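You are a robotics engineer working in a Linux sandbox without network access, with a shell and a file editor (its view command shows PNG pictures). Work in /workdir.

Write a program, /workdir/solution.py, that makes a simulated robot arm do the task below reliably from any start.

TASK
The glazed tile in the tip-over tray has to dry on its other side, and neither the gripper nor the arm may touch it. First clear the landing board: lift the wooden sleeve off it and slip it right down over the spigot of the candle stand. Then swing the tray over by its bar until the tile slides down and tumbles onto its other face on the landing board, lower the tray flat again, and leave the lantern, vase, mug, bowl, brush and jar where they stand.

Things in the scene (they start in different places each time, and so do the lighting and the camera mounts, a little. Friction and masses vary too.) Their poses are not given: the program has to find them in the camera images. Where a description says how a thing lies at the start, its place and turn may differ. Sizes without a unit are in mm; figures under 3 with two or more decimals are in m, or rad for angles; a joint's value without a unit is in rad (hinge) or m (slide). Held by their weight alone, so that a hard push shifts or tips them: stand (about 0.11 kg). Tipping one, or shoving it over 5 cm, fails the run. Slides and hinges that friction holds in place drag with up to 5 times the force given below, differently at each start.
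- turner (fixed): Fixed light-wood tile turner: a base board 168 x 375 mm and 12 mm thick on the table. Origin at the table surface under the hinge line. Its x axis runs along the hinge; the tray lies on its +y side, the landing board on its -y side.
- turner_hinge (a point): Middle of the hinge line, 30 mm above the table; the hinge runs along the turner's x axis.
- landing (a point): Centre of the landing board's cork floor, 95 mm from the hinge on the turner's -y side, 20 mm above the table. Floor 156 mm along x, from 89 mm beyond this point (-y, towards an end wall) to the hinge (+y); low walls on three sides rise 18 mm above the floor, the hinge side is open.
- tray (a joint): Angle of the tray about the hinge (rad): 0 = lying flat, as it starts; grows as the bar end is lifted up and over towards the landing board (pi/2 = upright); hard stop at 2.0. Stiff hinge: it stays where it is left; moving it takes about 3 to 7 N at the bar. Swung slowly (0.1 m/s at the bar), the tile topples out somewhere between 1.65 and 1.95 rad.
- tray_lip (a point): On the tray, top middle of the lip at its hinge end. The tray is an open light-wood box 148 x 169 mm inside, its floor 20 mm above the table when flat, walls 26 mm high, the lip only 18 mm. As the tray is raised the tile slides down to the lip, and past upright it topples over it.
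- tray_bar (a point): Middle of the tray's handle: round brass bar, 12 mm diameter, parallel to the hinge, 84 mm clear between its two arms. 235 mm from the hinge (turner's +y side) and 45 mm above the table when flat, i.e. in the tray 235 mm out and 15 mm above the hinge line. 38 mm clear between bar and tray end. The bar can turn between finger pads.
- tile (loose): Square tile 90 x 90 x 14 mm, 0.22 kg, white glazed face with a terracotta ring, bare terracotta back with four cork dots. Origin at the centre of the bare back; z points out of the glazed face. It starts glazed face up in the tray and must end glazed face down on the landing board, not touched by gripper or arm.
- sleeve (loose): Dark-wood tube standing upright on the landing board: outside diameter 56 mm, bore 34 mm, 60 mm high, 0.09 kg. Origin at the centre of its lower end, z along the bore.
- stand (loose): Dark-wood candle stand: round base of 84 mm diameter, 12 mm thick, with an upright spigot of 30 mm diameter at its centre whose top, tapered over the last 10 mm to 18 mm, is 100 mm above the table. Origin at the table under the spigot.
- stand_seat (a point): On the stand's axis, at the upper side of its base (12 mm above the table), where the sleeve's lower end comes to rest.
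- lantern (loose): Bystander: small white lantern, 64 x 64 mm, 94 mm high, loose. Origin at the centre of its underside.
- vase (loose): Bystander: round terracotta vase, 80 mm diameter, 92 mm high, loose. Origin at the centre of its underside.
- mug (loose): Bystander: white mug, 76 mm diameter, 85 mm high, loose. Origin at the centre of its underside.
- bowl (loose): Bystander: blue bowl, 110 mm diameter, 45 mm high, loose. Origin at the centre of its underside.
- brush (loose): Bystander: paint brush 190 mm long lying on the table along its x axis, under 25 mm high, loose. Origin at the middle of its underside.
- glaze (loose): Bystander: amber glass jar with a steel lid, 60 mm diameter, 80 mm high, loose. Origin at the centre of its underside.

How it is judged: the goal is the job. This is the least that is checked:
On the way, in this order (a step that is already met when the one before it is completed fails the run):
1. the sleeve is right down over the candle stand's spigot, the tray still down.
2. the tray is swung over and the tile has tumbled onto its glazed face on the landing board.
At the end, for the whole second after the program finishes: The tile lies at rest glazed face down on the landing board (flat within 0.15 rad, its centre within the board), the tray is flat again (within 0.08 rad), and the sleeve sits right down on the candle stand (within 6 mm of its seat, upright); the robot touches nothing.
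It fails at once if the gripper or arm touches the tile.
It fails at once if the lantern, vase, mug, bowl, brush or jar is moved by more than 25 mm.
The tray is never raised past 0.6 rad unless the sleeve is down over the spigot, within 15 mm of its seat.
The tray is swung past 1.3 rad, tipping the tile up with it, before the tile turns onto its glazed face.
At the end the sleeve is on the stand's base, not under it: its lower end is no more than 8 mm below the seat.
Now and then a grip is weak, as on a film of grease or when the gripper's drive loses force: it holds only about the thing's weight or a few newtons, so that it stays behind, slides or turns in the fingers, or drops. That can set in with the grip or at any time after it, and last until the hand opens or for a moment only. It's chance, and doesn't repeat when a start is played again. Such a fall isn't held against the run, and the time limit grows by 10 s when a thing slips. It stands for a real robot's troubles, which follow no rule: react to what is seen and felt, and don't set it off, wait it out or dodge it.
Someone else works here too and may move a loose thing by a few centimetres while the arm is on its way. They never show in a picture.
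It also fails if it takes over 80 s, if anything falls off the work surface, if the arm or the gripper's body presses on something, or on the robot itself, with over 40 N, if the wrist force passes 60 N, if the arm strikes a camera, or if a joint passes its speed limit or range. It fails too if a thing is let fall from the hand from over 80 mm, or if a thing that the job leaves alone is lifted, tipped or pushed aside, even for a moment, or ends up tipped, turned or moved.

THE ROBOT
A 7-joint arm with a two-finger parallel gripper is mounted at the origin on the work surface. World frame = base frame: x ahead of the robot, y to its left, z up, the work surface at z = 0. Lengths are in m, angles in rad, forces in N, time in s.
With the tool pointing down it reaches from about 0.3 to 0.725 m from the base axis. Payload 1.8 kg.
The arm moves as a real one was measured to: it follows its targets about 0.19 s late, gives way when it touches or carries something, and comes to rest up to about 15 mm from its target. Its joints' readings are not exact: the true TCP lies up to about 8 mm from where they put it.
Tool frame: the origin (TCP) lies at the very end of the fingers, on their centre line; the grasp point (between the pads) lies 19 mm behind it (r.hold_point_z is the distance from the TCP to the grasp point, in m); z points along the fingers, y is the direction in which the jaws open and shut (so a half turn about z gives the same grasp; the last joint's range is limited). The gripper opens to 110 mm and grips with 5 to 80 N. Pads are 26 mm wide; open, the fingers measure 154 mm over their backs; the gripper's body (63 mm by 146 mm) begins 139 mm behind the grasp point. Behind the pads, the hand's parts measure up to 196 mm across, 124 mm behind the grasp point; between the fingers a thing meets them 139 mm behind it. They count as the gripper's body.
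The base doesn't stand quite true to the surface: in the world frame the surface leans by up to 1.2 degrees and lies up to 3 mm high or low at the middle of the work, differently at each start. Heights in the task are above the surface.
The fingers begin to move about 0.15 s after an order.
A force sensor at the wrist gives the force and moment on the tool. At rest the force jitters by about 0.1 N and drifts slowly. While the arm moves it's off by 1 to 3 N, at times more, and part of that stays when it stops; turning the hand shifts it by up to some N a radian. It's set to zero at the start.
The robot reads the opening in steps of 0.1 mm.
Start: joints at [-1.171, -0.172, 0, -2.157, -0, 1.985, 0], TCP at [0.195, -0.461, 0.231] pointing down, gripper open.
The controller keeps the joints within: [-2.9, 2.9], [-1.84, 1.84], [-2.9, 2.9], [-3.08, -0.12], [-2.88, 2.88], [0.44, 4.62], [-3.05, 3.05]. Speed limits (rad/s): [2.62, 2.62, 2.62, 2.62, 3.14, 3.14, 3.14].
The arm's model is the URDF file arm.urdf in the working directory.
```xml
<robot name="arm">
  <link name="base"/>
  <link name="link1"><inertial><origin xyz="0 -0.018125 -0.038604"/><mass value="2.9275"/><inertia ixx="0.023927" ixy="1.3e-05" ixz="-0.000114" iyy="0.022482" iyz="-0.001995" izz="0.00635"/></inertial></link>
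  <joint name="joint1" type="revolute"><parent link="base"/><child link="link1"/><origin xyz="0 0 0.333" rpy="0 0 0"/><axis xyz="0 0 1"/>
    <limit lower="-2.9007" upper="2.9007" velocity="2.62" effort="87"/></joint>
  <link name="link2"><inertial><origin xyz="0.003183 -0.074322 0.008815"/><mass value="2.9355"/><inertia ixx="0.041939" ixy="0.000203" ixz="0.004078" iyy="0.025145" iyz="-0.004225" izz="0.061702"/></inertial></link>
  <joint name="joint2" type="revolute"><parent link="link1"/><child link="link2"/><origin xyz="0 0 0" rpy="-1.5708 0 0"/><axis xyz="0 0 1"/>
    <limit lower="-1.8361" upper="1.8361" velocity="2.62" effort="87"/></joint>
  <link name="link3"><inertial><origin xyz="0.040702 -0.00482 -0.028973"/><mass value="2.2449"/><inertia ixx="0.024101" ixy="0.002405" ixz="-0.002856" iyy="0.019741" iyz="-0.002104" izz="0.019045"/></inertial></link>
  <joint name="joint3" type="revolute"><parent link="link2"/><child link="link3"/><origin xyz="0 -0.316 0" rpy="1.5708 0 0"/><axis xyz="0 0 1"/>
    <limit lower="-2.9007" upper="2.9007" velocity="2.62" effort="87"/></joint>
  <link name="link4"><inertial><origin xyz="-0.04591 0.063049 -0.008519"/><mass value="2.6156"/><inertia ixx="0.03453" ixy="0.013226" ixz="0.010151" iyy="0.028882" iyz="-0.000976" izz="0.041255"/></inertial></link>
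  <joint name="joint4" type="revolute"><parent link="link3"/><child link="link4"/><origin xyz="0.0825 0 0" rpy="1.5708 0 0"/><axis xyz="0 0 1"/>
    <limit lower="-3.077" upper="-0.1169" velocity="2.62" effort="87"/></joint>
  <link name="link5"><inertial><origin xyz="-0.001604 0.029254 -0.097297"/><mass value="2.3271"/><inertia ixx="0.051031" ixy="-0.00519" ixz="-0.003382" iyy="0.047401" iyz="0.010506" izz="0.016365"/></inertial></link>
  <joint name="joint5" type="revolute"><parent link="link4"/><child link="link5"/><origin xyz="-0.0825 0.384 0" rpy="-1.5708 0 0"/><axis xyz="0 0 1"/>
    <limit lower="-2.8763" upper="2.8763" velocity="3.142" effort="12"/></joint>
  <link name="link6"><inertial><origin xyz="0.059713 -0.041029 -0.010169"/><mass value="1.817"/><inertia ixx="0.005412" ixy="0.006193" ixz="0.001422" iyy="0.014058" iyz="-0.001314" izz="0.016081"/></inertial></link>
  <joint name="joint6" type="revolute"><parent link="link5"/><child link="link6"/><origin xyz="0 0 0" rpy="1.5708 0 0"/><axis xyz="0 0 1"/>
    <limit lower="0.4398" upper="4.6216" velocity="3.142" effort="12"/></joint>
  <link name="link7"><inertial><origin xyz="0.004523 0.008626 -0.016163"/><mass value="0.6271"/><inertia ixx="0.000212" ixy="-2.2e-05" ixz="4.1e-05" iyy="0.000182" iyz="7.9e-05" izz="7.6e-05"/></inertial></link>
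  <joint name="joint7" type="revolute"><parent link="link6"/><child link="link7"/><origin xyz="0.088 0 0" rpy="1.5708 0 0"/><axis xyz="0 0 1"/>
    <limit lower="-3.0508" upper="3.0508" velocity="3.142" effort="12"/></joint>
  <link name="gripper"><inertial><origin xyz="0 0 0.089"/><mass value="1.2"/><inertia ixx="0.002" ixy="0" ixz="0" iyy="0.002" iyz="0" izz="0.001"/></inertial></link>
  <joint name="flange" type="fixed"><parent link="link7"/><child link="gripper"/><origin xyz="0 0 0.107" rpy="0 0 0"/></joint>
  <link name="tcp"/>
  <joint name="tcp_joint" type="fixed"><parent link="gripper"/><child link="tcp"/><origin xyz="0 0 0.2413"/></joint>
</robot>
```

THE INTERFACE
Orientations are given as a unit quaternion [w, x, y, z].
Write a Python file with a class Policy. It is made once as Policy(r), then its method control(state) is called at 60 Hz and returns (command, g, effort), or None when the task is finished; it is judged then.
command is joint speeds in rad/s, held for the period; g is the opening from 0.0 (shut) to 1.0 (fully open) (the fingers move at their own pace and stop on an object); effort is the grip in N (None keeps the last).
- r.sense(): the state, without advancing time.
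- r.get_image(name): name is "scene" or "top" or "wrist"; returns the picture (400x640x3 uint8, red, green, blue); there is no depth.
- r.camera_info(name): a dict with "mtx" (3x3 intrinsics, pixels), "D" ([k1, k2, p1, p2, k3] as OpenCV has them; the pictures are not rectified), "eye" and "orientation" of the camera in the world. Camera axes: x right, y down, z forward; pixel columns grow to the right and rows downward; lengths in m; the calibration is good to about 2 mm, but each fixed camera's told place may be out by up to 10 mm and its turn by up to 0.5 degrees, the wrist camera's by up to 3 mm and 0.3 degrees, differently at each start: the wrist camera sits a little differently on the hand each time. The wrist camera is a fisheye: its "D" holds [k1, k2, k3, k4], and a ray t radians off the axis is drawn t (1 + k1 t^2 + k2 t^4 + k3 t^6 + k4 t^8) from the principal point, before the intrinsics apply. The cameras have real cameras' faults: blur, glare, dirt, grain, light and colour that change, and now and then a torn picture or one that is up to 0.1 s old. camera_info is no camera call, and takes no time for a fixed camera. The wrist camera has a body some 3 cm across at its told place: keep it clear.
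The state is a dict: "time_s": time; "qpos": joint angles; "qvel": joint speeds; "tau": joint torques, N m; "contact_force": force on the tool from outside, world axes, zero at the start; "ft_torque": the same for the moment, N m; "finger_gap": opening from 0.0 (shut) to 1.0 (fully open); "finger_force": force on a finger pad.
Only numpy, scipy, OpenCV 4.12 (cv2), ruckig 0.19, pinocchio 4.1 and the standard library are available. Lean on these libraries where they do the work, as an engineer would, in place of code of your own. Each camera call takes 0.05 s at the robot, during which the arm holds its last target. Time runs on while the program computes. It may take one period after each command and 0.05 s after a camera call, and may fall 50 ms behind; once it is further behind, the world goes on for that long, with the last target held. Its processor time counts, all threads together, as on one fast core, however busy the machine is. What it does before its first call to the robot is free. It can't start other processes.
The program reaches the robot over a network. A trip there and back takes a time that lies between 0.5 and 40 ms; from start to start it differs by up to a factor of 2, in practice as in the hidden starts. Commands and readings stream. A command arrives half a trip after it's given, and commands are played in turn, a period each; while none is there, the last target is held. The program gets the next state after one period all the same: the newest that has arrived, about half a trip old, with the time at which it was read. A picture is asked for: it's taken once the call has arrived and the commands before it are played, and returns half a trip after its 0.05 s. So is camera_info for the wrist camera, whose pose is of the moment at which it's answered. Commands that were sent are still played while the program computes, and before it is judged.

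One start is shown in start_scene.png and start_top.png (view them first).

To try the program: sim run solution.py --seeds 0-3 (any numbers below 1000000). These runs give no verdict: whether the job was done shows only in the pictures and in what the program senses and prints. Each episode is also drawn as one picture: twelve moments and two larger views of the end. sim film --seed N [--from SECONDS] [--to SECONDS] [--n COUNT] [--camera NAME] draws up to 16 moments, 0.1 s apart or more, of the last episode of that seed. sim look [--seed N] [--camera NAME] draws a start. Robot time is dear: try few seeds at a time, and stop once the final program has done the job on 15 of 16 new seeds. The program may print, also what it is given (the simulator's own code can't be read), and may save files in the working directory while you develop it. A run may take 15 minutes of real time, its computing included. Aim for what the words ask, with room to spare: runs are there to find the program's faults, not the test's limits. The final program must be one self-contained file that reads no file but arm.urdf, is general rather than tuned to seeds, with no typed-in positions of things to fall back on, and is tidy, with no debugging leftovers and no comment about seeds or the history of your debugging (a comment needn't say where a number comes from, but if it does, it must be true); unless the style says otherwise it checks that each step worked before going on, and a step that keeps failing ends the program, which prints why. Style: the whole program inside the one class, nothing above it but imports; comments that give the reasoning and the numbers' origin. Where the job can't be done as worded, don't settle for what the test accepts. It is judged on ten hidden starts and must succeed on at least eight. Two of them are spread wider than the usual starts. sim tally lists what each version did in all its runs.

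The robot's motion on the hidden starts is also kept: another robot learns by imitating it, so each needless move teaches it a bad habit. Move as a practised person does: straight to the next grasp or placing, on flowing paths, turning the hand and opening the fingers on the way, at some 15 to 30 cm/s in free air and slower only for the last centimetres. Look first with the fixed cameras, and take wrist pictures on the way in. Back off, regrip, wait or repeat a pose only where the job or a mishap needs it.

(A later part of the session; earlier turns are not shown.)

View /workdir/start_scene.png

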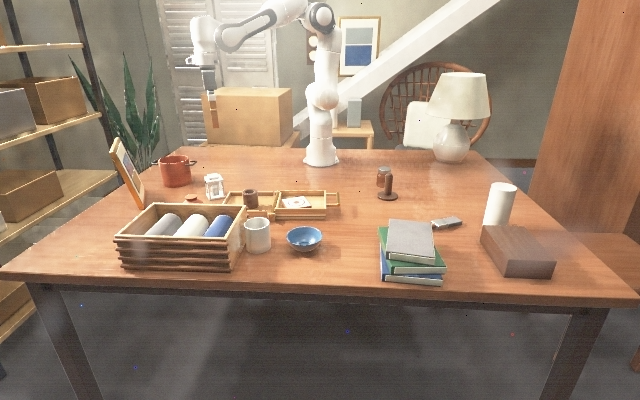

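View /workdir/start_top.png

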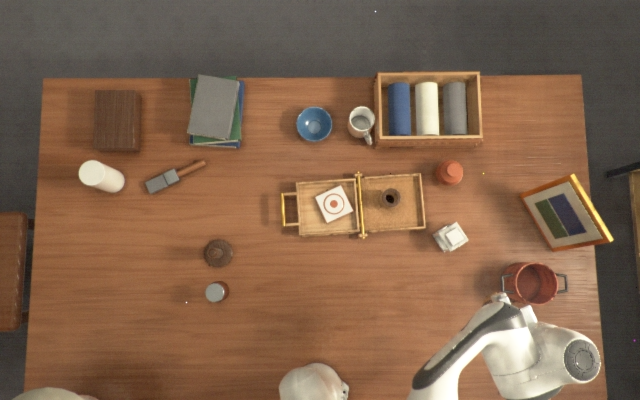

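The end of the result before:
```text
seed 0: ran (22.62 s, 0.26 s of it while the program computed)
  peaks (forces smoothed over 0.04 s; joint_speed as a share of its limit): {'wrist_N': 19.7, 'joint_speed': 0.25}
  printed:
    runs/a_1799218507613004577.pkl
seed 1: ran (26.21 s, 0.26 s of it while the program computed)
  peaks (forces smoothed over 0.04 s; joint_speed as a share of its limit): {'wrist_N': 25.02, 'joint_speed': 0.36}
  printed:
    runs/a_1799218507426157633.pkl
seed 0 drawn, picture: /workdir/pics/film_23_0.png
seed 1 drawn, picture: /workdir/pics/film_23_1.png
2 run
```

View /workdir/pics/film_23_0.png

```bash
cd /workdir; python rep.py runs/a_1799218507613004577.pkl 10; python rep.py runs/a_1799218507426157633.pkl 15
```

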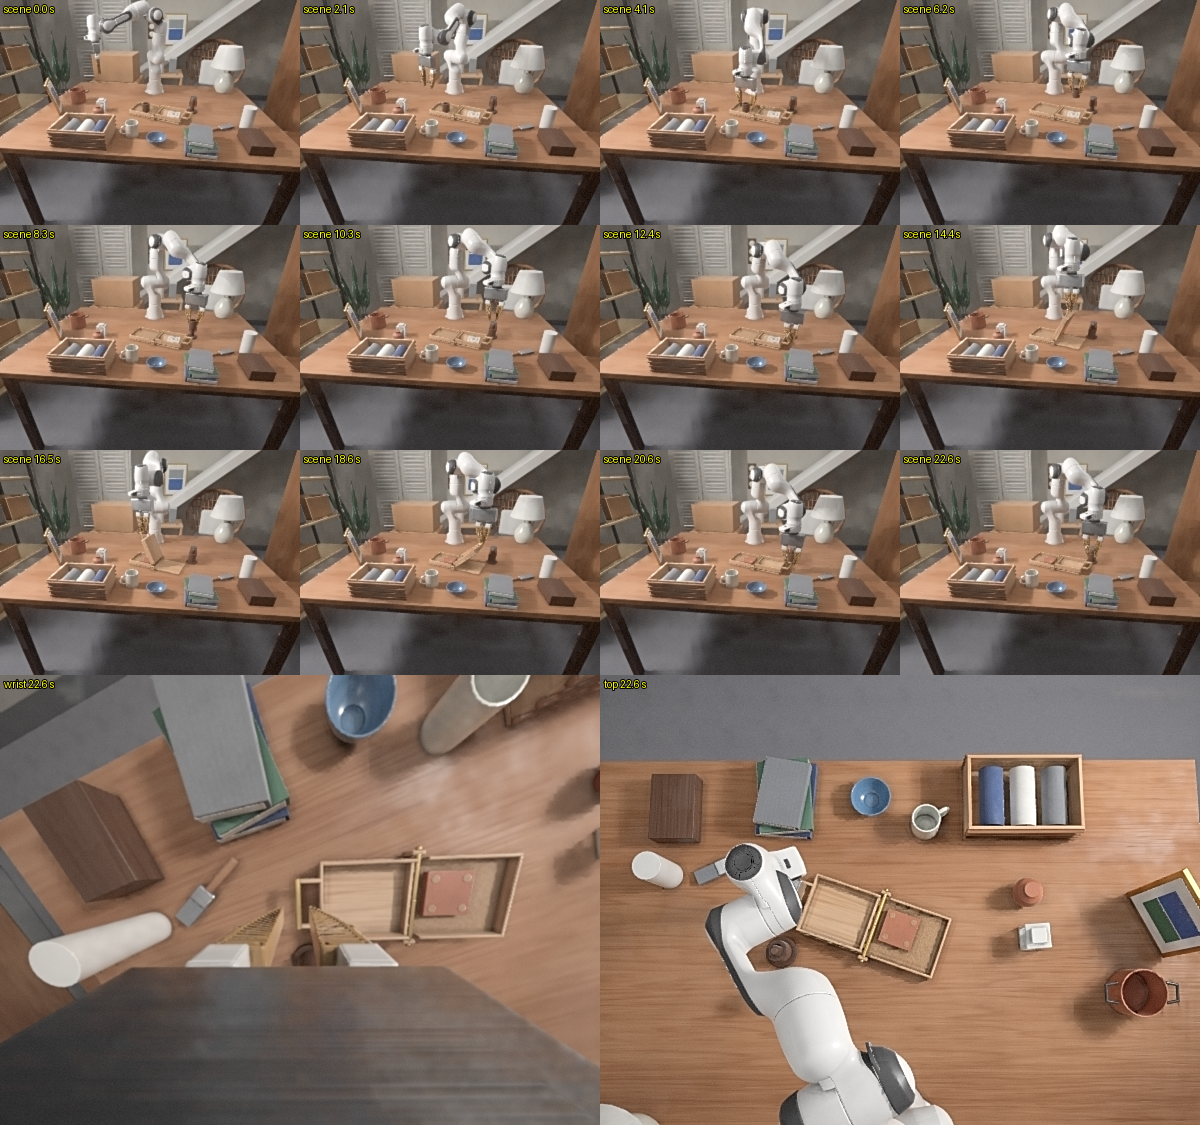

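```text
0.00 seat_sleeve/pick_sleeve/approach [ 195.1 -461.   231.9] [-0. -0.  0. -0. -0. -0.] F [0. 0. 0.] g 109.9 0 a 0.000 v 1
0.62  [ 195.3 -460.9  231.9] [ -2.1  -2.2   2.2 -11.1  -0.1  -0.1] F [-0.3 -0.2 -0. ] g 109.9 0 a 0.000 v 8
0.78  [ 202.3 -455.7  227.4] [ -9.1 -12.    4.8 -27.7   0.9  -1.4] F [-2.  -1.2  0.8] g 85.4 0 a 0.000 v 126
0.95  [ 223.1 -433.1  217.3] [ -9.  -19.6   2.  -22.7   3.6  -1.6] F [-1.  -1.7 -0.8] g 84.0 0 a 0.000 v 250
1.12  [ 245.6 -396.1  209. ] [ -7.3 -18.    1.1 -17.3   5.8  -0.5] F [-0.6  0.3 -0.2] g 84.0 0 a 0.000 v 266
1.28  [ 265.5 -358.6  203.1] [ -8.3 -16.    2.5 -18.5   3.3  -1.6] F [-1.1  0.4 -0.1] g 84.0 0 a 0.000 v 251
1.45  [ 285.1 -322.6  196.4] [ -9.5 -15.5   3.1 -19.7   1.1  -2. ] F [-1.2  0.  -0.3] g 84.0 0 a 0.000 v 249
1.62  [ 305.3 -287.1  188.8] [ -9.9 -15.4   2.7 -20.3   0.7  -1.9] F [-1.5  0.7  0.2] g 84.0 0 a 0.000 v 250
1.78  [ 326.  -251.9  181.3] [-10.  -15.5   2.6 -20.8   0.7  -1.5] F [-1.9  0.7 -0.4] g 84.0 0 a 0.000 v 249
1.95  [ 346.7 -216.7  174.3] [-10.  -15.5   2.8 -21.1   0.1  -1.1] F [-1.  -0.  -0.1] g 84.0 0 a 0.000 v 249
2.12  [ 366.9 -181.4  167.7] [-10.3 -15.3   3.5 -21.3  -1.5  -1.2] F [-2.1 -0.1  0.3] g 84.0 0 a 0.000 v 248
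   2.20 turner 0.096 0.784 [473.5, 57.8, 3.8, 0.2, 0.1, -17.5]
   2.20 sleeve 0.489 0.735 [15.4, -89.0, 49.1, 0.0, -0.0, 0.0]
2.33  [ 392.5 -136.6  157.4] [-5.4 -5.   0.2 -8.7 -1.6 -1.3] F [-1.8  1.5  0.3] g 84.0 0 a 0.000 v 207
2.50  [ 408.6 -110.7  151.7] [-10.6 -12.6   1.4 -19.6  -0.   -1.5] F [-2.9 -0.4 -0.4] g 84.0 0 a 0.000 v 199
   2.57 turner 0.493 0.764 [482.1, 52.3, 5.8, 0.2, -0.4, -19.9]
   2.57 sleeve 0.353 0.571 [15.5, -89.0, 49.5, 0.0, 0.0, 0.0]
2.72  [435.3 -70.4 144.4] [-4.3 -4.5  3.  -9.4  0.4  5.2] F [-2.2  0.8 -0.4] g 84.0 0 a 0.000 v 204
2.88  [449.8 -47.  135.3] [ -3.8  -4.    1.7 -12.6   1.6   4.4] F [-2.2 -0.2 -0.1] g 84.0 0 a 0.000 v 147
   2.92 turner 0.443 0.75 [482.5, 53.5, 5.7, 0.2, -0.3, -19.8]
   2.92 sleeve 0.292 0.753 [15.6, -88.4, 49.3, -0.0, 0.0, 0.0]
3.10  [461.8 -31.1 130.5] [-0.7  4.5 -2.3  0.7  3.6  3.4] F [-2.6  0.5 -0.1] g 84.0 0 a 0.000 v 54
   3.27 turner 0.433 0.826 [482.7, 53.8, 5.5, 0.2, -0.3, -19.8]
   3.27 sleeve 0.298 0.856 [15.8, -88.8, 50.0, 0.0, 0.0, -0.0]
3.27  [465.6 -31.7 131.1] [1.7 3.6 3.6 4.1 2.6 2.5] F [-2.7 -0.3  0.4] g 84.0 0 a 0.000 v 22
3.48  [466.  -34.2 118.8] [ 1.4  1.1 10.4  0.1  1.   2.8] F [-3.1 -0.5  0.9] g 84.0 0 a 0.000 v 106
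   3.63 turner 0.457 0.851 [482.3, 54.3, 5.4, 0.4, -0.3, -19.8]
   3.63 sleeve 0.283 0.845 [15.6, -88.6, 49.5, 0.0, 0.0, 0.0]
3.70  [465.3 -33.6  87.8] [ 0.1  1.7  4.3 -0.9 -0.6  1.7] F [-3.2 -0.7 -0.2] g 84.0 0 a 0.000 v 159
3.87  [464.5 -32.8  65.6] [-1.4  2.4  5.  -1.2  4.5  2. ] F [-2.8 -0.5 -0.4] g 84.0 0 a 0.000 v 110
4.02 seat_sleeve/pick_sleeve/grip [466.4 -33.5  51.7] [-0.1  1.5  1.6 -1.6  1.7  2. ] F [-3.2 -0.2 -0.6] g 84.0 0 a 0.000 v 71
4.03  [466.4 -33.6  50.5] [-0.1  1.5  0.9 -1.6  1.8  2. ] F [-3.3 -0.3 -0.6] g 84.0 0 a 0.000 v 63
4.20  [466.7 -33.8  45.9] [-0.3  1.2 -2.8  0.1  3.1  1.2] F [-2.9 -0.7 -0.5] g 79.3 0 a 0.000 v 3
4.28 seat_sleeve/carry_sleeve [466.8 -33.7  46. ] [-0.2  1.3 -2.6  0.3  2.7  1.3] F [-2.9 -0.5 -0.3] g 53.3 33 a 0.000 v 3
4.37  [466.8 -33.6  46.1] [-0.1  1.4 -3.1  0.4  2.5  1.3] F [-0.1  0.1 -0.7] g 53.3 30 a 0.000 v 1
4.53  [467.5 -34.2  48.2] [ 0.5  0.8 -9.8  0.1 -1.1  0.7] F [ 0.   0.2 -1.6] g 53.3 30 a 0.000 v 38
4.70  [466.6 -35.1  63.2] [ -0.4  -0.1 -19.3  -1.7   1.1  -2.8] F [-0.3 -0.5 -2.2] g 53.3 30 a 0.000 v 150
4.87  [467.5 -35.2  95.9] [  0.6  -0.3 -19.6  -1.8   1.2  -2.6] F [ 0.  -0.5 -1.6] g 53.3 30 a 0.000 v 228
   5.02 held 0.451 0.792 [-0.3, 0.7, -7.6, -0.0, -0.5, -0.2]
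5.08  [467.2 -33.9 141.5] [ 2.9 -2.  -1.7 -1.4 -3.8 -1.2] F [ 0.7 -0.6 -0.3] g 53.3 30 a 0.000 v 168
5.25  [462.1 -25.7 158.6] [  3.3 -10.5   3.1   3.5  -6.1  -0.5] F [-0.1 -1.5  0.2] g 53.3 30 a 0.000 v 101
5.42  [455.7  -2.9 158.9] [  2.4 -20.5   4.4   0.5  -1.   -0.5] F [-0.2 -1.1 -0.6] g 53.3 30 a 0.000 v 206
5.58  [448.6  37.2 152.7] [  0.8 -21.1   0.3   2.    5.2  -2.4] F [-0.6 -0.7 -0.4] g 53.3 30 a 0.000 v 272
5.75  [443.2  81.1 151. ] [  0.9 -18.4  -1.3   3.5   3.8  -1.8] F [ 0.3 -0.2 -0.1] g 53.3 30 a 0.000 v 254
   5.77 held 0.404 0.767 [-0.9, 0.7, -6.4, -0.0, -0.3, -0.2]
5.97  [435.4 128.8 152. ] [ -1.4 -11.8  -1.3   3.6  -0.9  -2.7] F [ 0.3  0.4 -0.2] g 53.3 30 a 0.000 v 178
6.13  [433.1 162.1 154.2] [  1.7 -19.5   0.5  -0.4  -4.1   1.2] F [-0.2 -0.4 -0.4] g 53.3 30 a 0.000 v 233
   6.18 held 0.331 0.822 [-0.7, 0.7, -6.6, 0.0, -0.6, -0.2]
   6.18 stand 0.159 0.625 [410.3, 306.9, 1.2, 0.2, -0.3, -19.8]
6.36  [426.  216.2 153.6] [-0.3 -6.4 -0.6  1.4  2.2  6. ] F [-0.8  0.5 -0.4] g 53.3 30 a 0.000 v 193
6.53  [422.3 247.4 154.2] [  0.8 -15.   -0.5  -1.    2.6   3.1] F [-0.9 -0.9 -1.1] g 53.3 30 a 0.000 v 208
   6.59 held 0.263 0.541 [-2.6, 0.9, -2.9, 0.1, 0.1, -0.2]
   6.59 stand 0.322 0.611 [410.4, 309.8, 2.3, 0.2, -0.3, -19.8]
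6.74  [416.6 290.9 155.1] [-0.2 -1.5  0.   1.1  2.4  4.1] F [ 0.1  1.1 -0.3] g 53.3 30 a 0.000 v 150
   6.84 held 0.253 0.703 [-2.0, 1.0, -3.7, 0.1, 0.5, -0.2]
   6.84 stand 0.319 0.657 [411.8, 308.2, 6.9, 0.2, -0.3, -19.8]
6.96  [412.9 310.3 155.4] [-1.3  3.   0.4 -0.1  2.1  1.4] F [-0.5  0.7 -0.5] g 53.3 30 a 0.000 v 49
   7.06 held 0.258 0.743 [-1.7, 0.5, -4.4, 0.1, 0.4, -0.2]
   7.06 stand 0.315 0.657 [411.2, 307.6, 5.0, 0.2, -0.3, -19.8]
7.17  [412.4 311.5 151.9] [-1.1  2.9  0.8 -3.3 -2.6 -2.5] F [-0.4  0.7 -0.4] g 53.3 30 a 0.000 v 33
   7.26 held 0.24 0.568 [-3.3, 0.6, -1.3, 0.1, 0.4, -0.2]
   7.26 stand 0.322 0.583 [411.2, 308.6, 5.2, 0.2, -0.3, -19.8]
7.26 seat_sleeve/lower_sleeve [413.4 309.3 150.5] [ 0.3  1.5  1.2 -4.6 -4.9 -3.8] F [-0.1  0.3 -0.9] g 53.3 30 a 0.000 v 31
7.39  [413.3 307.1 148.7] [ 0.4 -0.6  0.8 -4.5  0.1 -4.7] F [ 0.3 -0.5  0.1] g 53.3 30 a 0.000 v 15
7.56  [412.  307.8 146.8] [-1.   0.1  5.1 -2.1  0.8 -3.7] F [ 0.1 -0.1  0.5] g 53.3 30 a 0.000 v 27
7.72  [411.4 309.  139.1] [-1.7  1.3  5.8  1.   2.  -0.1] F [-0.4  0.   0.2] g 53.3 30 a 0.000 v 59
7.89  [412.  308.3 129.1] [-1.2  0.6  4.1 -0.1  2.3 -1.2] F [ 0.2 -0.   0.3] g 53.3 30 a 0.000 v 59
8.06  [412.2 308.2 120.1] [-1.1  0.5  3.6 -0.5  3.6 -1.6] F [-0.4 -0.2  0.2] g 53.3 30 a 0.000 v 49
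8.22  [412.4 308.4 111.4] [-1.1  0.8  7.9 -0.2  2.5 -0.9] F [-0.7 -0.   0.9] g 53.3 30 a 0.000 v 67
8.39  [412.9 308.3  94.8] [-0.7  0.6 11.  -0.5  0.4  0.8] F [-0.4 -0.7  1. ] g 53.3 30 a 0.000 v 125
8.56  [412.8 308.1  73.5] [-1.   0.4  9.6 -0.2  1.2  0.7] F [-0.4 -0.1  0.2] g 53.3 30 a 0.000 v 127
8.72  [413.  308.1  53.1] [-1.   0.5  6.1 -0.   1.7  0.4] F [-0.  -0.5  0. ] g 53.3 30 a 0.000 v 112
8.81 seat_sleeve/lower_sleeve/wait [413.  308.1  44.9] [-1.1  0.4  1.8  0.1  2.3 -0.2] F [ 0.3 -0.1 -0.6] g 53.3 30 a 0.000 v 81
8.89  [413.3 308.1  42. ] [-0.5  0.4 -0.5  0.3  1.2 -0.4] F [-2.  -1.3  6.1] g 53.3 30 a 0.000 v 28
9.06  [414.1 308.4  42.2] [ 1.   0.4 -2.6  1.  -2.9  0.8] F [-0.3 -0.4  1.2] g 67.1 0 a 0.000 v 4
9.11 seat_sleeve/lower_sleeve [414.2 308.3  42.3] [ 1.3  0.2 -2.6  0.5 -3.6  0.8] F [-0.3 -0.5  1.1] g 69.0 0 a 0.000 v 6
9.22  [414.5 308.3  42.7] [ 1.7  0.3 -2.6 -2.  -2.8  1.5] F [-0.2 -0.5  1.1] g 70.0 0 a 0.000 v 6
9.39  [414.3 308.7  46.3] [ 2.   0.6 -7.6 -2.  -2.4  2.3] F [ 0.  -0.3  0.6] g 70.0 0 a 0.000 v 47
9.56  [412.6 308.   61.8] [  0.7  -0.1 -16.2  -1.3  -1.5  -0.2] F [-0.1 -0.4 -0.3] g 70.0 0 a 0.000 v 146
9.72  [412.7 308.3  92.8] [  1.3   0.2 -16.7  -1.6  -1.7  -0.5] F [ 0.1 -0.6  0.5] g 70.0 0 a 0.000 v 212
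9.78 tip_tile/approach [412.9 308.5 103.4] [  1.5   0.4 -14.9  -1.6  -2.1   0.1] F [ 0.2 -0.3  0.9] g 70.0 0 a 0.000 v 212
9.89  [412.8 308.7 126.4] [ 0.6  1.7 -8.3 -6.  -3.5  1.8] F [-0.4 -0.2  1.7] g 70.0 0 a 0.000 v 175
   9.99 turner 0.37 0.739 [482.6, 57.1, 7.6, 1.1, -0.7, -19.7]
10.11  [418.5 303.8 149.3] [-5.1  2.   5.  -3.4 -5.2  4.3] F [-0.4  0.2  1.9] g 45.6 0 a 0.000 v 82
10.28  [433.9 298.5 148.8] [-17.5   2.1   7.6  -7.4  -2.4   5.7] F [-2.2 -0.2  1.7] g 40.1 0 a 0.000 v 152
   10.36 turner 0.394 0.642 [482.2, 57.4, 8.2, 1.6, -0.8, -19.7]
10.49  [481.3 292.5 140.5] [-9.4  1.2  2.  -5.9 -2.6  6. ] F [ 0.3 -0.6  1.2] g 40.0 0 a 0.000 v 237
10.66  [515.9 288.4 138.5] [-12.6   1.7  -3.8  -7.7   2.2  -0.1] F [ 0.4 -1.3  0.7] g 40.0 0 a 0.000 v 204
   10.72 turner 0.489 0.679 [482.4, 56.7, 7.3, 1.3, -0.8, -19.8]
10.88  [553.3 284.2 144.4] [ 0.6  1.9  1.  -5.1  0.5  1.7] F [ 0.5 -1.2  1.5] g 40.0 0 a 0.000 v 112
11.04  [564.  280.5 143.2] [ 3.2  0.1  3.7  0.4 -0.9  0.5] F [ 0.6 -1.1  1.5] g 40.0 0 a 0.000 v 32
   11.09 turner 0.333 0.757 [483.0, 55.9, 5.3, 1.2, -1.1, -19.9]
11.27  [562.3 279.9 130.2] [ 1.   0.   8.   0.3  3.3 -4.3] F [-0.6 -0.4  1.7] g 40.0 0 a 0.000 v 92
11.43  [561.6 280.4 109.8] [ 0.3  1.1 12.3 -0.7  1.5 -1.4] F [-0.4 -0.9  1.1] g 40.0 0 a 0.000 v 150
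   11.47 turner 0.196 0.599 [481.7, 56.4, 3.5, 1.6, 0.1, -19.8]
11.65  [560.  278.4  77.9] [-1.3 -0.3  5.4 -1.8  5.  -2.8] F [-0.6 -0.9  1. ] g 40.0 0 a 0.000 v 121
11.82  [561.3 278.4  58.6] [-0.1  0.3 10.1 -3.3  3.1 -0. ] F [-0.4 -1.   1.6] g 40.0 0 a 0.000 v 123
11.98  [561.1 278.1  38.5] [-0.4  0.6  4.1 -2.2  2.3 -0.4] F [ 0.1 -0.8  0.6] g 40.0 0 a 0.000 v 103
12.02 tip_tile/grip [560.9 277.9  35.4] [-0.7  0.6  2.  -1.4  2.7 -0.8] F [-0.2 -0.9  0.2] g 40.0 0 a 0.000 v 85
12.15  [560.8 277.1  29.2] [-0.7  0.  -3.1  0.7  3.5 -1.8] F [-0.3 -0.6  0.2] g 40.0 0 a 0.000 v 14
12.30 tip_tile/swing [562.2 278.1  29.8] [ 0.   0.  -0.   0.1  1.1  2.3] F [ 0.6  1.4 -1.9] g 8.3 50 a 0.000 v 11
12.32  [562.1 277.9  29.7] [-0.1 -0.2 -0.1  1.1  0.6  1.4] F [ 0.1 -1.   1. ] g 8.3 50 a -0.000 v 4
12.48  [562.2 277.7  29.7] [ 0.1 -0.1 -2.8  3.8 -0.5  0.4] F [-0.7 -1.1  2.5] g 8.3 50 a -0.000 v 2
12.65  [562.3 277.8  30.2] [  0.9   1.3 -14.4   6.   -0.9   0.7] F [ 0.4 -0.2 -3.5] g 8.3 50 a 0.002 v 10
12.82  [562.  276.8  40.2] [  2.3   4.5 -26.5   7.6  -0.2   0.6] F [ 0.4  0.4 -6. ] g 8.3 50 a 0.044 v 123
12.98  [560.4 271.8  68.3] [  3.6   6.9 -23.7   7.8   2.9   0.1] F [ 0.3  0.1 -5.5] g 8.3 50 a 0.166 v 205
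13.20  [556.  259.1 107.7] [ 3.1  4.3 -8.7  6.1  0.8  2. ] F [-0.1  0.3 -3.9] g 8.3 50 a 0.342 v 150
13.37  [553.  250.  127.3] [  4.9   7.9 -12.    5.5  -4.3   6.5] F [ 1.3  1.5 -4.5] g 8.3 50 a 0.435 v 131
13.53  [548.7 237.7 148.3] [  6.2  10.5 -12.4   5.1  -2.4   4.5] F [ 0.8  2.6 -3.7] g 8.3 50 a 0.539 v 173
13.70  [542.8 221.  170.7] [ 6.7 11.  -9.3  3.7 -1.3  2.2] F [ 1.   1.8 -3.6] g 8.3 50 a 0.659 v 167
13.87  [536.6 203.1 190.1] [ 7.5 12.2 -7.1  2.8 -3.3  6.2] F [ 0.7  2.2 -2.6] g 8.3 50 a 0.773 v 169
14.03  [529.4 182.8 207.3] [ 8.  12.7 -4.6  2.4 -4.9  5.5] F [ 1.1  2.8 -1.7] g 8.3 50 a 0.888 v 166
14.20  [521.6 160.9 222.2] [ 8.4 13.1 -1.9  1.5 -4.7  5.4] F [ 1.9  3.1 -1.8] g 8.3 50 a 1.004 v 165
14.37  [513.5 138.  234. ] [ 8.8 13.6  0.4  1.  -3.5  6.9] F [ 2.1  3.  -1.4] g 8.3 50 a 1.116 v 159
14.53  [505.2 114.9 242.9] [ 9.3 14.8  2.8  0.4 -2.3 10.5] F [ 2.6  3.5 -0.6] g 8.3 50 a 1.224 v 156
14.75  [494.2  84.2 250.3] [ 7.3  9.   6.7 -1.  -0.7 14.6] F [ 2.5  2.3 -0.4] g 8.3 50 a 1.362 v 134
14.92  [487.1  64.1 252.5] [ 8.7 12.4  8.3  0.2 -2.7 13.7] F [2.5 2.9 0.2] g 8.3 50 a 1.450 v 133
15.08  [479.8  43.7 252.7] [ 7.   7.9  9.6 -0.2 -1.9 11.8] F [2.3 2.9 0.7] g 8.3 50 a 1.538 v 115
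15.25  [474.9  30.1 251.9] [ 5.7  4.1 10.  -0.2 -0.7  9.8] F [2.7 2.9 0.8] g 8.3 51 a 1.598 v 65
15.42  [471.5  20.5 250.8] [ 6.6  6.7 11.2  0.8  0.1  8.1] F [2.3 3.2 1.9] g 8.3 50 a 1.640 v 69
15.58  [466.1   5.6 248.3] [ 6.6  7.  12.6  0.7  2.9  4.9] F [3.4 2.9 1.2] g 8.3 50 a 1.705 v 113
15.75  [460.1 -11.  243.8] [ 6.   5.3 13.2  0.1  4.9  5.2] F [2.8 3.1 2.3] g 8.3 50 a 1.779 v 107
15.92  [454.3 -27.2 238.2] [ 5.3  3.7 13.7  0.8  3.7  2.9] F [3.  3.1 1.4] g 8.3 50 a 1.853 v 120
16.08  [448.4 -43.4 230.8] [ 4.4  1.4 13.4  0.8  4.1  0.1] F [2.5 2.3 2.5] g 8.3 50 a 1.929 v 100
16.30  [444.4 -54.6 224.7] [ 3.6 -0.8 12.6  2.6  2.5  7.3] F [2.2 6.8 4.7] g 8.3 51 a 1.983 v 3
16.47  [444.4 -54.7 224.7] [ 4.2  0.9 13.7  3.6 -1.3  8.9] F [2.7 7.2 5.2] g 8.3 51 a 1.984 v 0
16.50 tip_tile/swing/wait [444.4 -54.7 224.7] [0. 0. 0. 0. 0. 0.] F [2.7 7.7 5.6] g 8.3 51 a 1.984 v 1
16.63  [444.7 -53.9 224.8] [ 0.2  0.8  0.2  2.6 -0.8 -0.6] F [1.1 1.2 4.7] g 8.3 51 a 1.984 v 0
16.70 tip_tile/swing [444.7 -54.1 224.9] [-0.  -0.  -0.   8.3 -2.4  8. ] F [ 0.7 -0.8  3.2] g 8.3 51 a 1.984 v 1
16.85  [444.7 -54.1 224.9] [-0.1 -0.5 -0.2  9.  -2.7  6.6] F [ 0.4 -1.4  3.2] g 8.3 51 a 1.984 v 1
17.02  [444.8 -53.9 225. ] [-2.  -6.  -3.3  5.7  1.5 -6.4] F [-1.5 -4.7  0.8] g 8.3 50 a 1.982 v 6
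17.18  [447.1 -47.5 228.9] [ -5.1 -14.8  -6.9   4.7   4.8 -17.8] F [-1.4 -4.9 -1.8] g 8.3 50 a 1.949 v 83
17.35  [453.2 -30.7 236.9] [ -8.1 -23.6  -8.3   5.3   1.4 -19.4] F [-2.4 -6.8 -1.5] g 8.3 50 a 1.866 v 147
17.52  [463.2  -2.6 247. ] [-10.  -28.6  -5.2   4.6   6.4 -22.6] F [-3.  -7.2 -1. ] g 8.3 50 a 1.732 v 232
17.68  [477.1  36.1 253.8] [ -8.5 -24.3   0.    5.9   2.8 -18.8] F [-4.1 -6.5  1.6] g 8.3 50 a 1.556 v 253
17.85  [490.3  73.1 254.6] [ -7.7 -21.6   5.    6.   -1.1 -17.9] F [-1.6 -7.5  1.6] g 8.3 50 a 1.390 v 226
18.02  [502.7 108.  249.3] [ -7.3 -19.8   9.4   5.    2.  -13. ] F [-3.2 -6.7  3.1] g 8.3 50 a 1.232 v 225
18.18  [514.8 142.4 237.7] [ -6.6 -16.8  12.9   4.1   1.4  -9.1] F [-2.8 -7.7  3.2] g 8.3 50 a 1.072 v 238
18.40  [529.6 184.3 213.9] [-2.4 -3.7  9.2  2.8  1.6  0.1] F [-1.  -6.4  4.6] g 8.3 50 a 0.861 v 201
18.57  [537.3 206.2 195.5] [-4.1 -7.2 15.3  1.3  6.2 -0.4] F [-2.6 -6.3  5.3] g 8.3 50 a 0.738 v 179
18.73  [545.1 228.4 171.3] [-4.4 -6.6 19.6  0.6  2.7  0.1] F [-1.8 -6.3  5.6] g 8.3 50 a 0.597 v 221
18.90  [552.1 248.6 140.2] [-3.9 -3.5 20.3  0.3  1.1  2.3] F [-1.8 -5.1  5.8] g 8.3 50 a 0.441 v 229
19.07  [557.3 263.8 105.6] [-3.4 -0.5 19.5 -0.1  2.   2.8] F [-2.  -5.9  6. ] g 8.3 50 a 0.282 v 231
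19.23  [560.6 273.4  70.7] [-2.7  2.8 14.2 -0.5  2.8  5. ] F [-2.4 -5.   6.7] g 8.3 50 a 0.131 v 197
19.40  [561.8 277.4  44.3] [-2.4  4.6  7.2 -0.7  3.7  5.1] F [-1.7 -4.7  5.2] g 8.3 50 a 0.019 v 123
19.57  [561.9 277.8  37.7] [-2.6  4.5  9.1  0.5  1.9  5.6] F [-4.8 -5.4 14.4] g 8.3 50 a -0.009 v 1
19.72 tip_tile/swing/wait [561.9 277.8  37.5] [0. 0. 0. 0. 0. 0.] F [-4.  -4.8 16. ] g 8.3 50 a -0.009 v 1
19.73  [561.9 277.8  37.5] [ 0.  -0.  -0.   0.1 -0.3  0.1] F [-4.1 -4.9 16.5] g 8.3 50 a -0.009 v 0
19.90  [562.2 277.8  38. ] [ 0.2  0.   0.4  4.4 -1.7  0.1] F [-2.9 -3.4  7.5] g 8.3 50 a -0.009 v 1
19.92 tip_tile/wait [562.2 277.8  38. ] [ 0.2  0.   0.4  5.1 -1.7  0.1] F [-2.8 -3.2  7.1] g 8.3 50 a -0.009 v 1
20.07  [562.2 277.8  38. ] [ 0.2 -0.   0.4  6.2 -1.8 -0.1] F [-2.7 -2.7  6.1] g 8.3 50 a -0.009 v 1
20.23  [562.5 277.1  37.9] [ 0.5 -0.7  0.3  4.9 -2.2 -0.8] F [-1.1 -2.   3.2] g 37.8 0 a -0.009 v 6
20.40  [562.6 276.7  37.8] [ 0.6 -1.  -1.5  2.  -1.6 -0.6] F [-1.  -2.1  3.1] g 40.0 0 a -0.009 v 1
20.57  [562.7 277.5  40.4] [  0.6  -0.  -12.2   0.6  -1.9   0.8] F [-1.  -2.   2.1] g 40.0 0 a -0.009 v 53
20.73  [562.9 277.6  59.6] [  0.7   0.3 -18.8  -1.5   0.3  -0.7] F [-1.1 -2.1  1.1] g 40.0 0 a -0.009 v 173
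20.90  [564.1 277.7  91.8] [  1.8   0.5 -12.   -1.   -1.3   1. ] F [-0.8 -2.1  2.9] g 40.0 0 a -0.009 v 192
21.07  [564.1 277.2 116.5] [ 1.6  0.2  0.1 -1.4 -3.9  2.4] F [-1.1 -2.2  4.3] g 40.0 0 a -0.009 v 91
21.23  [563.2 276.8 121.8] [ 0.7 -0.1  4.  -1.1 -4.6  1.1] F [-0.9 -2.   3.8] g 40.0 0 a -0.009 v 8
21.27  [563.1 276.7 121.5] [ 0.5 -0.2  3.7 -0.7 -4.4  0.6] F [-0.9 -1.9  3.5] g 40.0 0 a -0.009 v 9
0.00 seat_sleeve/pick_sleeve/approach [ 195.1 -461.   231.9] [-0. -0.  0. -0. -0. -0.] F [0. 0. 0.] g 109.9 0 a 0.000 v 1
0.70  [ 197.  -459.6  230.9] [ -5.7  -6.3   4.3 -24.4   0.8  -0.4] F [-0.7 -0.3  0.2] g 92.6 0 a 0.000 v 54
0.95  [ 221.4 -433.1  218.5] [ -7.4 -20.    1.5 -23.3   3.8  -1.7] F [-0.2 -1.  -0.3] g 84.0 0 a 0.000 v 241
1.20  [ 249.6 -375.4  208.6] [ -6.4 -17.7   1.3 -17.4   5.3  -1. ] F [-0.2  0.2 -0.7] g 84.0 0 a 0.000 v 257
1.45  [ 274.9 -318.4  200.2] [ -8.3 -16.3   2.6 -19.5   1.5  -2.1] F [ 1.5  1.1 -0.2] g 84.0 0 a 0.000 v 250
1.70  [ 301.3 -263.   190. ] [ -9.  -16.3   2.1 -20.4   1.2  -1.9] F [-0.   1.1 -0.4] g 84.0 0 a 0.000 v 248
1.95  [ 328.3 -207.9  180.6] [ -9.1 -16.5   2.3 -21.1   0.4  -1.4] F [1.3 1.4 0.3] g 84.0 0 a 0.000 v 249
2.20  [ 355.1 -152.6  171.5] [ -9.3 -16.3   2.8 -21.6  -1.2  -1.2] F [ 1.4  1.9 -0.6] g 84.0 0 a 0.000 v 247
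2.45  [381.5 -97.6 161.1] [ -9.7 -16.    2.  -21.6  -2.   -0.9] F [0.9 0.7 0.3] g 84.0 0 a 0.000 v 247
   2.50 turner 0.341 0.859 [442.1, 111.1, 5.0, -0.3, 0.1, 20.0]
   2.50 sleeve 0.517 0.589 [-1.5, -82.6, 48.8, 0.0, -0.0, 0.0]
2.75  [411.  -38.6 151.2] [ -9.9  -7.7   1.3 -19.4   1.2   2.9] F [0.7 1.5 0.7] g 84.0 0 a 0.000 v 195
   2.85 turner 0.573 0.733 [450.7, 112.0, 4.8, -0.5, 0.1, 18.3]
   2.85 sleeve 0.339 0.516 [-1.9, -82.0, 49.5, 0.0, 0.0, -0.0]
3.06  [447.6   7.2 137.4] [ -6.6  -3.6   1.8 -14.7   2.3   6.9] F [ 0.9  1.8 -0.4] g 84.0 0 a 0.000 v 164
   3.23 turner 0.571 0.698 [450.7, 112.0, 5.9, -0.4, 0.1, 18.2]
   3.23 sleeve 0.337 0.577 [-0.5, -81.6, 48.9, 0.0, 0.0, 0.0]
3.36  [475.6  35.5 132.7] [ 2.2  4.2 -1.7  2.1 -0.4  5.4] F [ 1.6  2.8 -0.6] g 84.0 0 a 0.000 v 74
   3.58 turner 0.547 0.761 [450.6, 111.9, 4.2, 0.3, -0.1, 17.9]
   3.58 sleeve 0.353 0.67 [-1.2, -81.3, 49.5, -0.0, 0.0, 0.0]
3.66  [474.9  33.7 128. ] [0.6 1.4 6.2 2.6 1.4 0.6] F [1.3 2.1 0.4] g 84.0 0 a 0.000 v 84
3.91  [474.7  34.3  97.6] [ 0.2  1.2 11.7 -0.3 -0.6  2. ] F [ 0.8  2.1 -0. ] g 84.0 0 a 0.000 v 154
4.16  [474.   35.7  60.4] [-0.8  1.6  6.   0.5  2.1  1.9] F [ 1.3  2.3 -0.4] g 84.0 0 a 0.000 v 126
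4.24 seat_sleeve/pick_sleeve/grip [473.9  35.7  51.5] [-0.9  1.3  1.3  0.6  3.1  1.9] F [ 1.3  1.9 -1.1] g 84.0 0 a 0.000 v 84
4.41  [474.2  35.9  45.3] [-0.8  1.2 -3.6  0.4  4.2  1.2] F [ 1.3  2.1 -0.6] g 82.4 0 a 0.000 v 4
4.51 seat_sleeve/carry_sleeve [474.3  36.1  45.6] [-0.6  1.4 -3.4  0.7  3.6  1.2] F [ 1.3  2.2 -0.4] g 53.8 31 a 0.000 v 16
4.66  [474.8  36.   46.2] [-0.2  1.3 -5.1  0.9  1.5  0.8] F [-0.  -0.1 -0.8] g 53.8 30 a 0.000 v 9
4.91  [474.6  34.7  61.3] [ -0.3  -0.  -18.5  -1.8   1.1  -2.4] F [-0.1 -0.1 -2.1] g 53.8 30 a 0.000 v 139
5.16  [476.1  34.7 111.4] [  0.9   0.3 -16.6  -1.8  -0.4  -2.1] F [-0.1 -0.6 -0.5] g 53.8 30 a 0.000 v 226
   5.24 held 0.447 0.831 [-0.1, -1.7, -10.7, 0.0, -0.5, 0.0]
5.46  [477.7  27.1 157.3] [ 0.4  9.8  2.6 -0.3 -7.3  0.1] F [-0.2  0.6  0.3] g 53.8 30 a 0.000 v 87
5.71  [477.  -11.9 156.2] [-2.4 22.1  5.  -1.8  1.9  0.9] F [-0.3  1.1 -0.9] g 53.8 30 a 0.000 v 248
5.96  [478.5 -77.6 148.3] [-2.9 18.9 -1.  -4.1  2.8  0.6] F [-0.8 -0.2 -1.7] g 53.8 30 a 0.000 v 256
   5.99 held 0.519 0.797 [-0.6, -2.3, -7.4, 0.1, -0.8, 0.0]
6.27  [ 483.5 -144.9  150. ] [-0.  14.  -1.9 -2.1 -2.5  1.8] F [-0.2  0.5 -0.4] g 53.8 30 a 0.000 v 190
6.52  [ 485.5 -201.6  153.9] [-0.2 19.8  1.3 -0.5 -3.5  0.9] F [-0.1 -0.  -0.8] g 53.8 30 a 0.000 v 253
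   6.65 held 0.587 0.767 [-0.6, -2.2, -7.4, 0.1, -1.1, 0.0]
   6.65 stand 0.416 0.66 [503.2, -474.6, 2.9, -0.4, 0.1, 18.2]
6.82  [ 486.5 -276.8  153.5] [-1.8  6.9  0.2 -1.2 -2.2 -3.9] F [-0.6 -1.  -1.2] g 53.8 30 a 0.000 v 207
   7.07 held 0.51 0.575 [-1.5, -1.2, -6.6, 0.2, -0.0, 0.0]
   7.07 stand 0.405 0.591 [505.4, -475.1, 3.6, -0.4, 0.1, 18.2]
7.07  [ 490.4 -328.1  156.2] [-1.6 17.9  0.7  1.8 -0.3 -2.7] F [-0.   0.3 -0.6] g 53.8 30 a 0.000 v 237
7.37  [ 494.3 -393.2  157.1] [-2.4 14.8  0.2  1.  -1.4 -2. ] F [-0.9 -0.3 -0.6] g 53.8 30 a 0.000 v 202
   7.47 held 0.534 0.694 [-1.5, -1.9, -7.9, 0.3, 1.0, 0.0]
   7.47 stand 0.372 0.52 [505.6, -474.8, 8.6, -0.4, 0.1, 18.2]
7.67  [ 500.3 -456.4  158. ] [-1.3  2.6 -0.3  0.4 -7.8 -2.2] F [-0.6 -1.8 -0.6] g 53.8 30 a 0.000 v 149
   7.75 held 0.428 0.625 [-1.8, -1.7, -6.2, 0.5, 0.9, 0.0]
   7.75 stand 0.534 0.619 [504.7, -476.4, 10.7, -0.4, 0.1, 18.2]
   7.95 held 0.446 0.639 [-1.7, -1.5, -7.4, 0.5, 0.7, 0.0]
   7.95 stand 0.531 0.684 [503.5, -477.3, 8.7, -0.4, 0.1, 18.2]
7.95 seat_sleeve/lower_sleeve [ 504.6 -479.9  161.3] [ 0.6 -4.3  2.2 -0.2 -0.8  0.6] F [ 0.  -1.  -0.1] g 53.8 30 a 0.000 v 40
8.03  [ 505.7 -480.7  160.4] [ 1.6 -4.8  1.9  0.2 -0.7  0.4] F [ 0.   0.2 -0. ] g 53.8 30 a 0.000 v 31
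8.28  [ 505.8 -477.8  151. ] [ 1.5 -1.3  4.6  3.5  2.4  3.1] F [-0.3  1.1 -0.4] g 53.8 30 a 0.000 v 55
8.53  [ 503.8 -476.3  137.9] [-0.5  0.5  4.   3.   2.2  3.5] F [-0.1  1.  -0.9] g 53.8 30 a 0.000 v 44
8.78  [ 503.5 -477.3  126.3] [-0.8 -0.3  4.9  2.   0.8  2. ] F [-0.1  0.8 -0.5] g 53.8 30 a 0.000 v 57
9.03  [ 504.1 -477.   111.8] [-0.3  0.5  4.1  1.8  2.4  2.7] F [-0.5  0.8 -0.8] g 53.8 30 a 0.000 v 55
9.28  [ 504.2 -477.9   90.9] [-0.2  0.1 10.6  1.2 -0.2  2.4] F [-0.1  1.2  0.3] g 53.8 30 a 0.000 v 121
9.53  [ 504.  -477.7   59. ] [-0.5  0.8  8.   1.2  1.2  2. ] F [-0.7  1.2 -0.8] g 53.8 30 a 0.000 v 126
9.69 seat_sleeve/lower_sleeve/wait [ 504. -478.   41.] [-0.5  0.8  0.7  1.3  1.5  2.6] F [-0.2  1.1 -1.2] g 53.8 30 a 0.000 v 76
9.78  [ 504.3 -478.4   38.9] [-0.1  0.3 -0.8  0.9  0.5  1. ] F [-0.8  1.9  3.6] g 53.8 30 a 0.000 v 20
10.01 seat_sleeve/lower_sleeve [ 504.9 -478.5   39.1] [ 0.9 -0.5 -1.9  0.3 -2.5 -0.2] F [-0.3  0.9  0.3] g 69.2 0 a 0.000 v 2
10.03  [ 504.9 -478.5   39.1] [ 0.9 -0.5 -1.9  0.3 -2.6  0. ] F [-0.3  0.9  0.3] g 69.5 0 a 0.000 v 2
10.28  [ 505.6 -479.4   43.3] [ 1.7 -1.8 -8.8  0.3 -3.6 -1.8] F [0.1 0.6 0. ] g 70.0 0 a 0.000 v 55
10.53  [ 504.4 -477.9   76. ] [  0.7  -0.8 -18.4   2.2  -0.4  -2. ] F [ 0.2  0.3 -0.6] g 70.0 0 a 0.000 v 206
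10.68 tip_tile/approach [ 504.9 -477.9  108.9] [  1.2  -1.  -14.1   1.6  -2.4  -0.9] F [-0.1  0.4  0.2] g 70.0 0 a 0.000 v 220
10.78  [ 504.9 -477.8  129.2] [ 2.1 -1.9 -8.  -2.8 -5.   0.1] F [-0.5  1.1  1. ] g 70.0 0 a 0.000 v 182
11.03  [ 498.7 -468.1  152.5] [  4.  -14.2   5.8 -19.7  -1.   -2.6] F [-0.2 -0.4  2.1] g 42.7 0 a 0.000 v 130
11.28  [ 489.9 -421.6  138.6] [  3.7 -22.4   3.1 -12.4   0.8   1.2] F [0.1 0.8 0.8] g 40.0 0 a 0.000 v 272
11.53  [ 480.2 -354.2  131.2] [  2.6 -16.8  -3.  -10.1   5.    2.9] F [ 0.1  0.8 -0.7] g 40.0 0 a 0.000 v 259
11.78  [ 470.5 -292.4  134. ] [  1.5 -16.8  -0.2 -11.1   2.    1.8] F [-0.1  0.9  0.8] g 40.0 0 a 0.000 v 247
12.03  [ 460.6 -231.9  133.1] [  0.2 -18.2  -1.1 -10.1   3.9  -2.7] F [0.7 0.7 0.6] g 40.0 0 a 0.000 v 247
12.28  [ 452.2 -170.3  132.9] [  0.3 -18.3  -1.3 -10.5   3.5  -2.6] F [-0.1  2.3  0.6] g 40.0 0 a 0.000 v 247
12.53  [ 443.1 -109.   133.2] [ -0.2 -18.8  -1.  -11.4   3.7  -2.4] F [-0.7  1.7  1.2] g 40.0 0 a 0.000 v 249
12.78  [434.7 -47.6 133.4] [  0.  -19.1  -0.8 -12.    2.8  -2.5] F [-0.7  1.3  1.5] g 40.0 0 a 0.000 v 247
13.03  [427.   13.8 133.5] [  0.9 -19.5  -0.7 -12.5  -0.4  -2.6] F [-0.2  1.8  1.1] g 40.0 0 a 0.000 v 248
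13.28  [419.2  75.6 133.4] [  1.6 -19.4  -0.8 -12.8  -3.1  -2.2] F [0.6 2.8 0.6] g 40.0 0 a 0.000 v 249
13.53  [410.  137.  133.5] [  0.9 -19.6  -0.7 -12.8  -4.9  -2.8] F [-0.8  1.9  0.1] g 40.0 0 a 0.000 v 249
   13.68 turner 0.49 0.66 [450.9, 109.9, 3.3, 0.1, 0.5, 17.9]
13.82  [399.8 211.  134.1] [-0.9 -7.  -0.5 -6.1 -3.4  2.9] F [0.1 2.9 0.2] g 40.0 0 a 0.000 v 204
   14.03 turner 0.501 0.687 [451.0, 111.9, 3.7, 0.2, 0.3, 17.9]
14.12  [392.5 272.4 135.6] [-0.  -6.7  0.  -5.4 -2.6  1.5] F [-0.1  2.4  0.6] g 40.0 0 a 0.000 v 237
   14.38 turner 0.457 0.838 [450.7, 113.9, 3.8, -0.0, 0.5, 17.9]
14.38  [386.  317.7 135.7] [  1.   -6.7  -0.1 -10.7  -0.8   1.5] F [-0.8  3.   1. ] g 40.0 0 a 0.000 v 146
14.68  [379.4 338.8 132.8] [-2.6  3.3  6.4  2.2  2.7 -0.3] F [-0.7  3.5  0.9] g 40.0 0 a 0.000 v 39
   14.74 turner 0.444 0.876 [450.7, 113.3, 2.7, 0.2, 0.6, 17.8]
14.98  [380.2 335.8 101.1] [-1.   0.   9.  -1.8  4.2 -0.4] F [-0.5  2.2  0.9] g 40.0 0 a 0.000 v 135
   15.12 turner 0.421 0.81 [449.6, 113.0, 1.2, -0.4, 1.7, 18.0]
15.28  [377.6 336.5  59.6] [-2.6  0.3  5.1 -0.8  4.8  0.5] F [-0.9  3.  -0.2] g 40.0 0 a 0.000 v 119
15.53  [378.6 337.1  31.7] [-0.7  0.4  4.9 -1.2  0.7  0.4] F [-0.6  2.9  0.2] g 40.0 0 a 0.000 v 100
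15.58 tip_tile/grip [378.3 337.   27.2] [-0.8  0.2  2.2 -1.1  1.3  0.2] F [-0.7  2.7 -0.3] g 40.0 0 a 0.000 v 80
15.78  [377.3 336.9  20.8] [-1.5 -0.1 -3.1  0.2  3.7 -1.2] F [-0.6  2.9 -0.1] g 31.0 0 a 0.000 v 2
15.87 tip_tile/swing [377.8 335.2  20.8] [-0.   0.  -0.   0.8  4.1 -4.9] F [-0.4  1.5 -0.2] g 8.3 50 a 0.000 v 13
16.03  [377.7 335.5  20.8] [-0.1  0.4 -2.   5.7  3.5 -4.3] F [ 0.   1.  -0.3] g 8.3 50 a 0.000 v 2
16.28  [377.9 335.4  23.9] [ -0.8   2.7 -19.6   5.    3.5  -0. ] F [ 0.8  2.2 -7.7] g 8.3 50 a 0.013 v 50
16.53  [379.9 330.6  56.7] [ -2.1   6.5 -24.1   3.7  10.1   0.8] F [-0.3  2.  -9. ] g 8.3 50 a 0.154 v 194
16.83  [386.4 313.4 108.9] [-0.8  4.4 -8.5  2.2  0.2  2.2] F [ 0.1  2.8 -7.7] g 8.3 50 a 0.390 v 144
17.08  [392.  297.6 138.1] [ -2.3   9.3 -12.8   2.9  -0.3   2.2] F [-0.6  3.9 -7.1] g 8.3 50 a 0.533 v 150
17.33  [399.8 274.3 169. ] [ -3.1  11.8 -11.1   3.3   1.5   0.4] F [-0.8  4.1 -7.8] g 8.3 50 a 0.700 v 161
17.58  [409.4 245.4 196.4] [-3.5 13.1 -7.8  2.3 -1.   4.1] F [-0.9  5.8 -6.4] g 8.3 50 a 0.874 v 164
17.83  [419.6 214.2 217.8] [-4.4 15.6 -5.   0.4 -0.6 13.2] F [-1.1  6.2 -5.4] g 8.3 50 a 1.039 v 147
18.08  [430.7 180.  233.3] [-5.1 17.5 -1.7  0.3 -0.6 15. ] F [-1.3  7.1 -3.7] g 8.3 50 a 1.203 v 161
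18.38  [444.9 135.2 244.6] [-3.  10.3  4.  -0.9  1.3 14.1] F [-1.9  6.4 -1.4] g 8.3 50 a 1.406 v 140
18.63  [453.9 105.8 246.2] [-3.2  9.5  5.8 -0.5 -2.  10.8] F [ 1.5  7.7 -2.7] g 8.3 50 a 1.534 v 107
18.88  [460.1  87.1 245.6] [-2.1  6.2  6.9 -0.4 -2.6  7. ] F [-1.6  6.6 -0.1] g 8.3 50 a 1.616 v 60
19.13  [466.   68.3 243.3] [-3.2  9.4  9.   0.2 -0.7  5.4] F [-2.1  6.7  0.6] g 8.3 50 a 1.697 v 109
19.38  [474.1  42.3 237.2] [-2.3  6.1 10.2 -0.9 -2.5  3.3] F [-1.2  6.1  1.2] g 8.3 50 a 1.813 v 107
19.63  [481.7  17.8 227.9] [-1.7  3.5 10.5 -0.3 -0.9 -1.2] F [-1.6  5.2  1.9] g 8.3 50 a 1.925 v 107
19.93  [487.2   0.9 219.5] [-0.  -1.5  8.6  0.8 -1.5  2.7] F [-5.3  6.9  4.2] g 8.3 50 a 2.005 v 1
20.07 tip_tile/swing/wait [486.8   0.9 219.5] [0. 0. 0. 0. 0. 0.] F [-3.3  8.1  3.5] g 8.3 50 a 2.005 v 1
20.18  [486.8   1.5 219.5] [ 0.   0.7  0.   1.6 -0.5 -0.5] F [-1.1  4.7  2.4] g 8.3 50 a 2.005 v 4
20.27 tip_tile/swing [486.8   1.4 219.5] [ 0.  -0.  -0.   2.6 -2.   2. ] F [-0.9  1.9  2.1] g 8.3 50 a 2.005 v 1
20.49  [486.8   1.6 219.5] [ 0.6 -1.5 -0.9  3.3 -1.6  0.6] F [-0.6 -0.1  1.2] g 8.3 50 a 2.004 v 2
20.74  [485.1   6.9 222.6] [  4.5 -14.1  -6.9   0.8   2.6 -10.4] F [ 1.1 -3.6 -1.8] g 8.3 50 a 1.977 v 74
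20.99  [476.2  35.9 235.6] [  8.6 -26.   -7.4   2.    3.7 -18.1] F [ 1.5 -5.  -2.4] g 8.3 50 a 1.837 v 195
21.24  [459.1  90.5 247.6] [  8.3 -23.3  -0.6   3.7   3.5 -18.8] F [ 0.7 -4.6 -1.4] g 8.3 50 a 1.589 v 241
21.49  [441.6 145.7 246.4] [  7.5 -19.8   5.9   3.3  -2.  -15. ] F [ 2.4 -4.1  0.3] g 8.3 50 a 1.343 v 225
21.74  [425.  197.4 231.9] [  6.8 -16.6  11.3   2.4  -2.2  -9.8] F [ 2.2 -3.9  2.9] g 8.3 50 a 1.105 v 228
22.04  [407.6 250.6 200.1] [ 3.6 -6.3 10.8  2.3 -0.9 -5.7] F [ 2.1 -2.3  2.4] g 8.3 51 a 0.835 v 174
22.29  [396.7 283.2 166.1] [ 4.2 -8.4 17.6 -1.3  0.6 -0.9] F [ 2.9 -2.9  3. ] g 8.3 50 a 0.632 v 223
22.54  [386.6 312.5 118.5] [ 2.7 -3.8 18.3 -2.   0.3  2.4] F [ 1.9 -2.5  3.9] g 8.3 50 a 0.394 v 226
22.79  [380.1 330.3  67.2] [ 0.8  1.1 15.7 -2.1  0.7  2.3] F [ 1.8 -2.   4.2] g 8.3 50 a 0.164 v 207
23.04  [377.8 335.8  27.9] [-0.3  3.8  5.5 -2.7  3.8  2.7] F [-0.4 -3.5 14.5] g 8.3 50 a -0.001 v 59
23.29  [377.8 335.6  27.6] [-0.1  3.5 11.4 -1.6 -4.2  1.5] F [-2.  -4.  19.5] g 8.3 50 a -0.003 v 1
23.31 tip_tile/swing/wait [377.8 335.6  27.6] [0. 0. 0. 0. 0. 0.] F [-2.  -4.1 19.8] g 8.3 50 a -0.003 v 1
23.51 tip_tile/wait [378.1 335.7  28.1] [ 0.3  0.1  0.5  0.9 -3.7  0.1] F [-0.7 -0.6  5.7] g 8.3 50 a -0.003 v 1
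23.54  [378.1 335.7  28.1] [ 0.3  0.1  0.5  1.3 -3.7 -0.1] F [-0.5 -0.1  4.3] g 8.3 50 a -0.003 v 1
23.79  [377.9 335.5  27.7] [ 0.1 -0.1  0.1  2.6 -3.3 -1.8] F [-0.2  1.1  1. ] g 35.7 0 a -0.003 v 5
24.04  [377.9 335.3  27.4] [ 0.1 -0.2 -4.2 -0.3 -2.1 -1.4] F [-0.1  1.2  0.5] g 40.0 0 a -0.003 v 7
24.29  [378.  335.8  45. ] [  0.2   0.3 -17.8  -2.9   2.3  -2.1] F [ 0.3  1.  -0.1] g 40.0 0 a -0.003 v 154
24.54  [379.2 336.5  90.5] [ 1.4  1.  -8.6 -2.4 -1.6 -1. ] F [0.6 1.  0.7] g 40.0 0 a -0.003 v 168
24.79  [378.2 335.8 111.6] [ 0.4  0.5  4.2 -1.5 -5.  -0.2] F [-0.1  1.3  1.3] g 40.0 0 a -0.003 v 8
24.86  [378.  335.7 111.5] [ 0.2  0.4  4.  -1.5 -4.4 -0.3] F [-0.1  1.2  1. ] g 40.0 0 a -0.003 v 9
```

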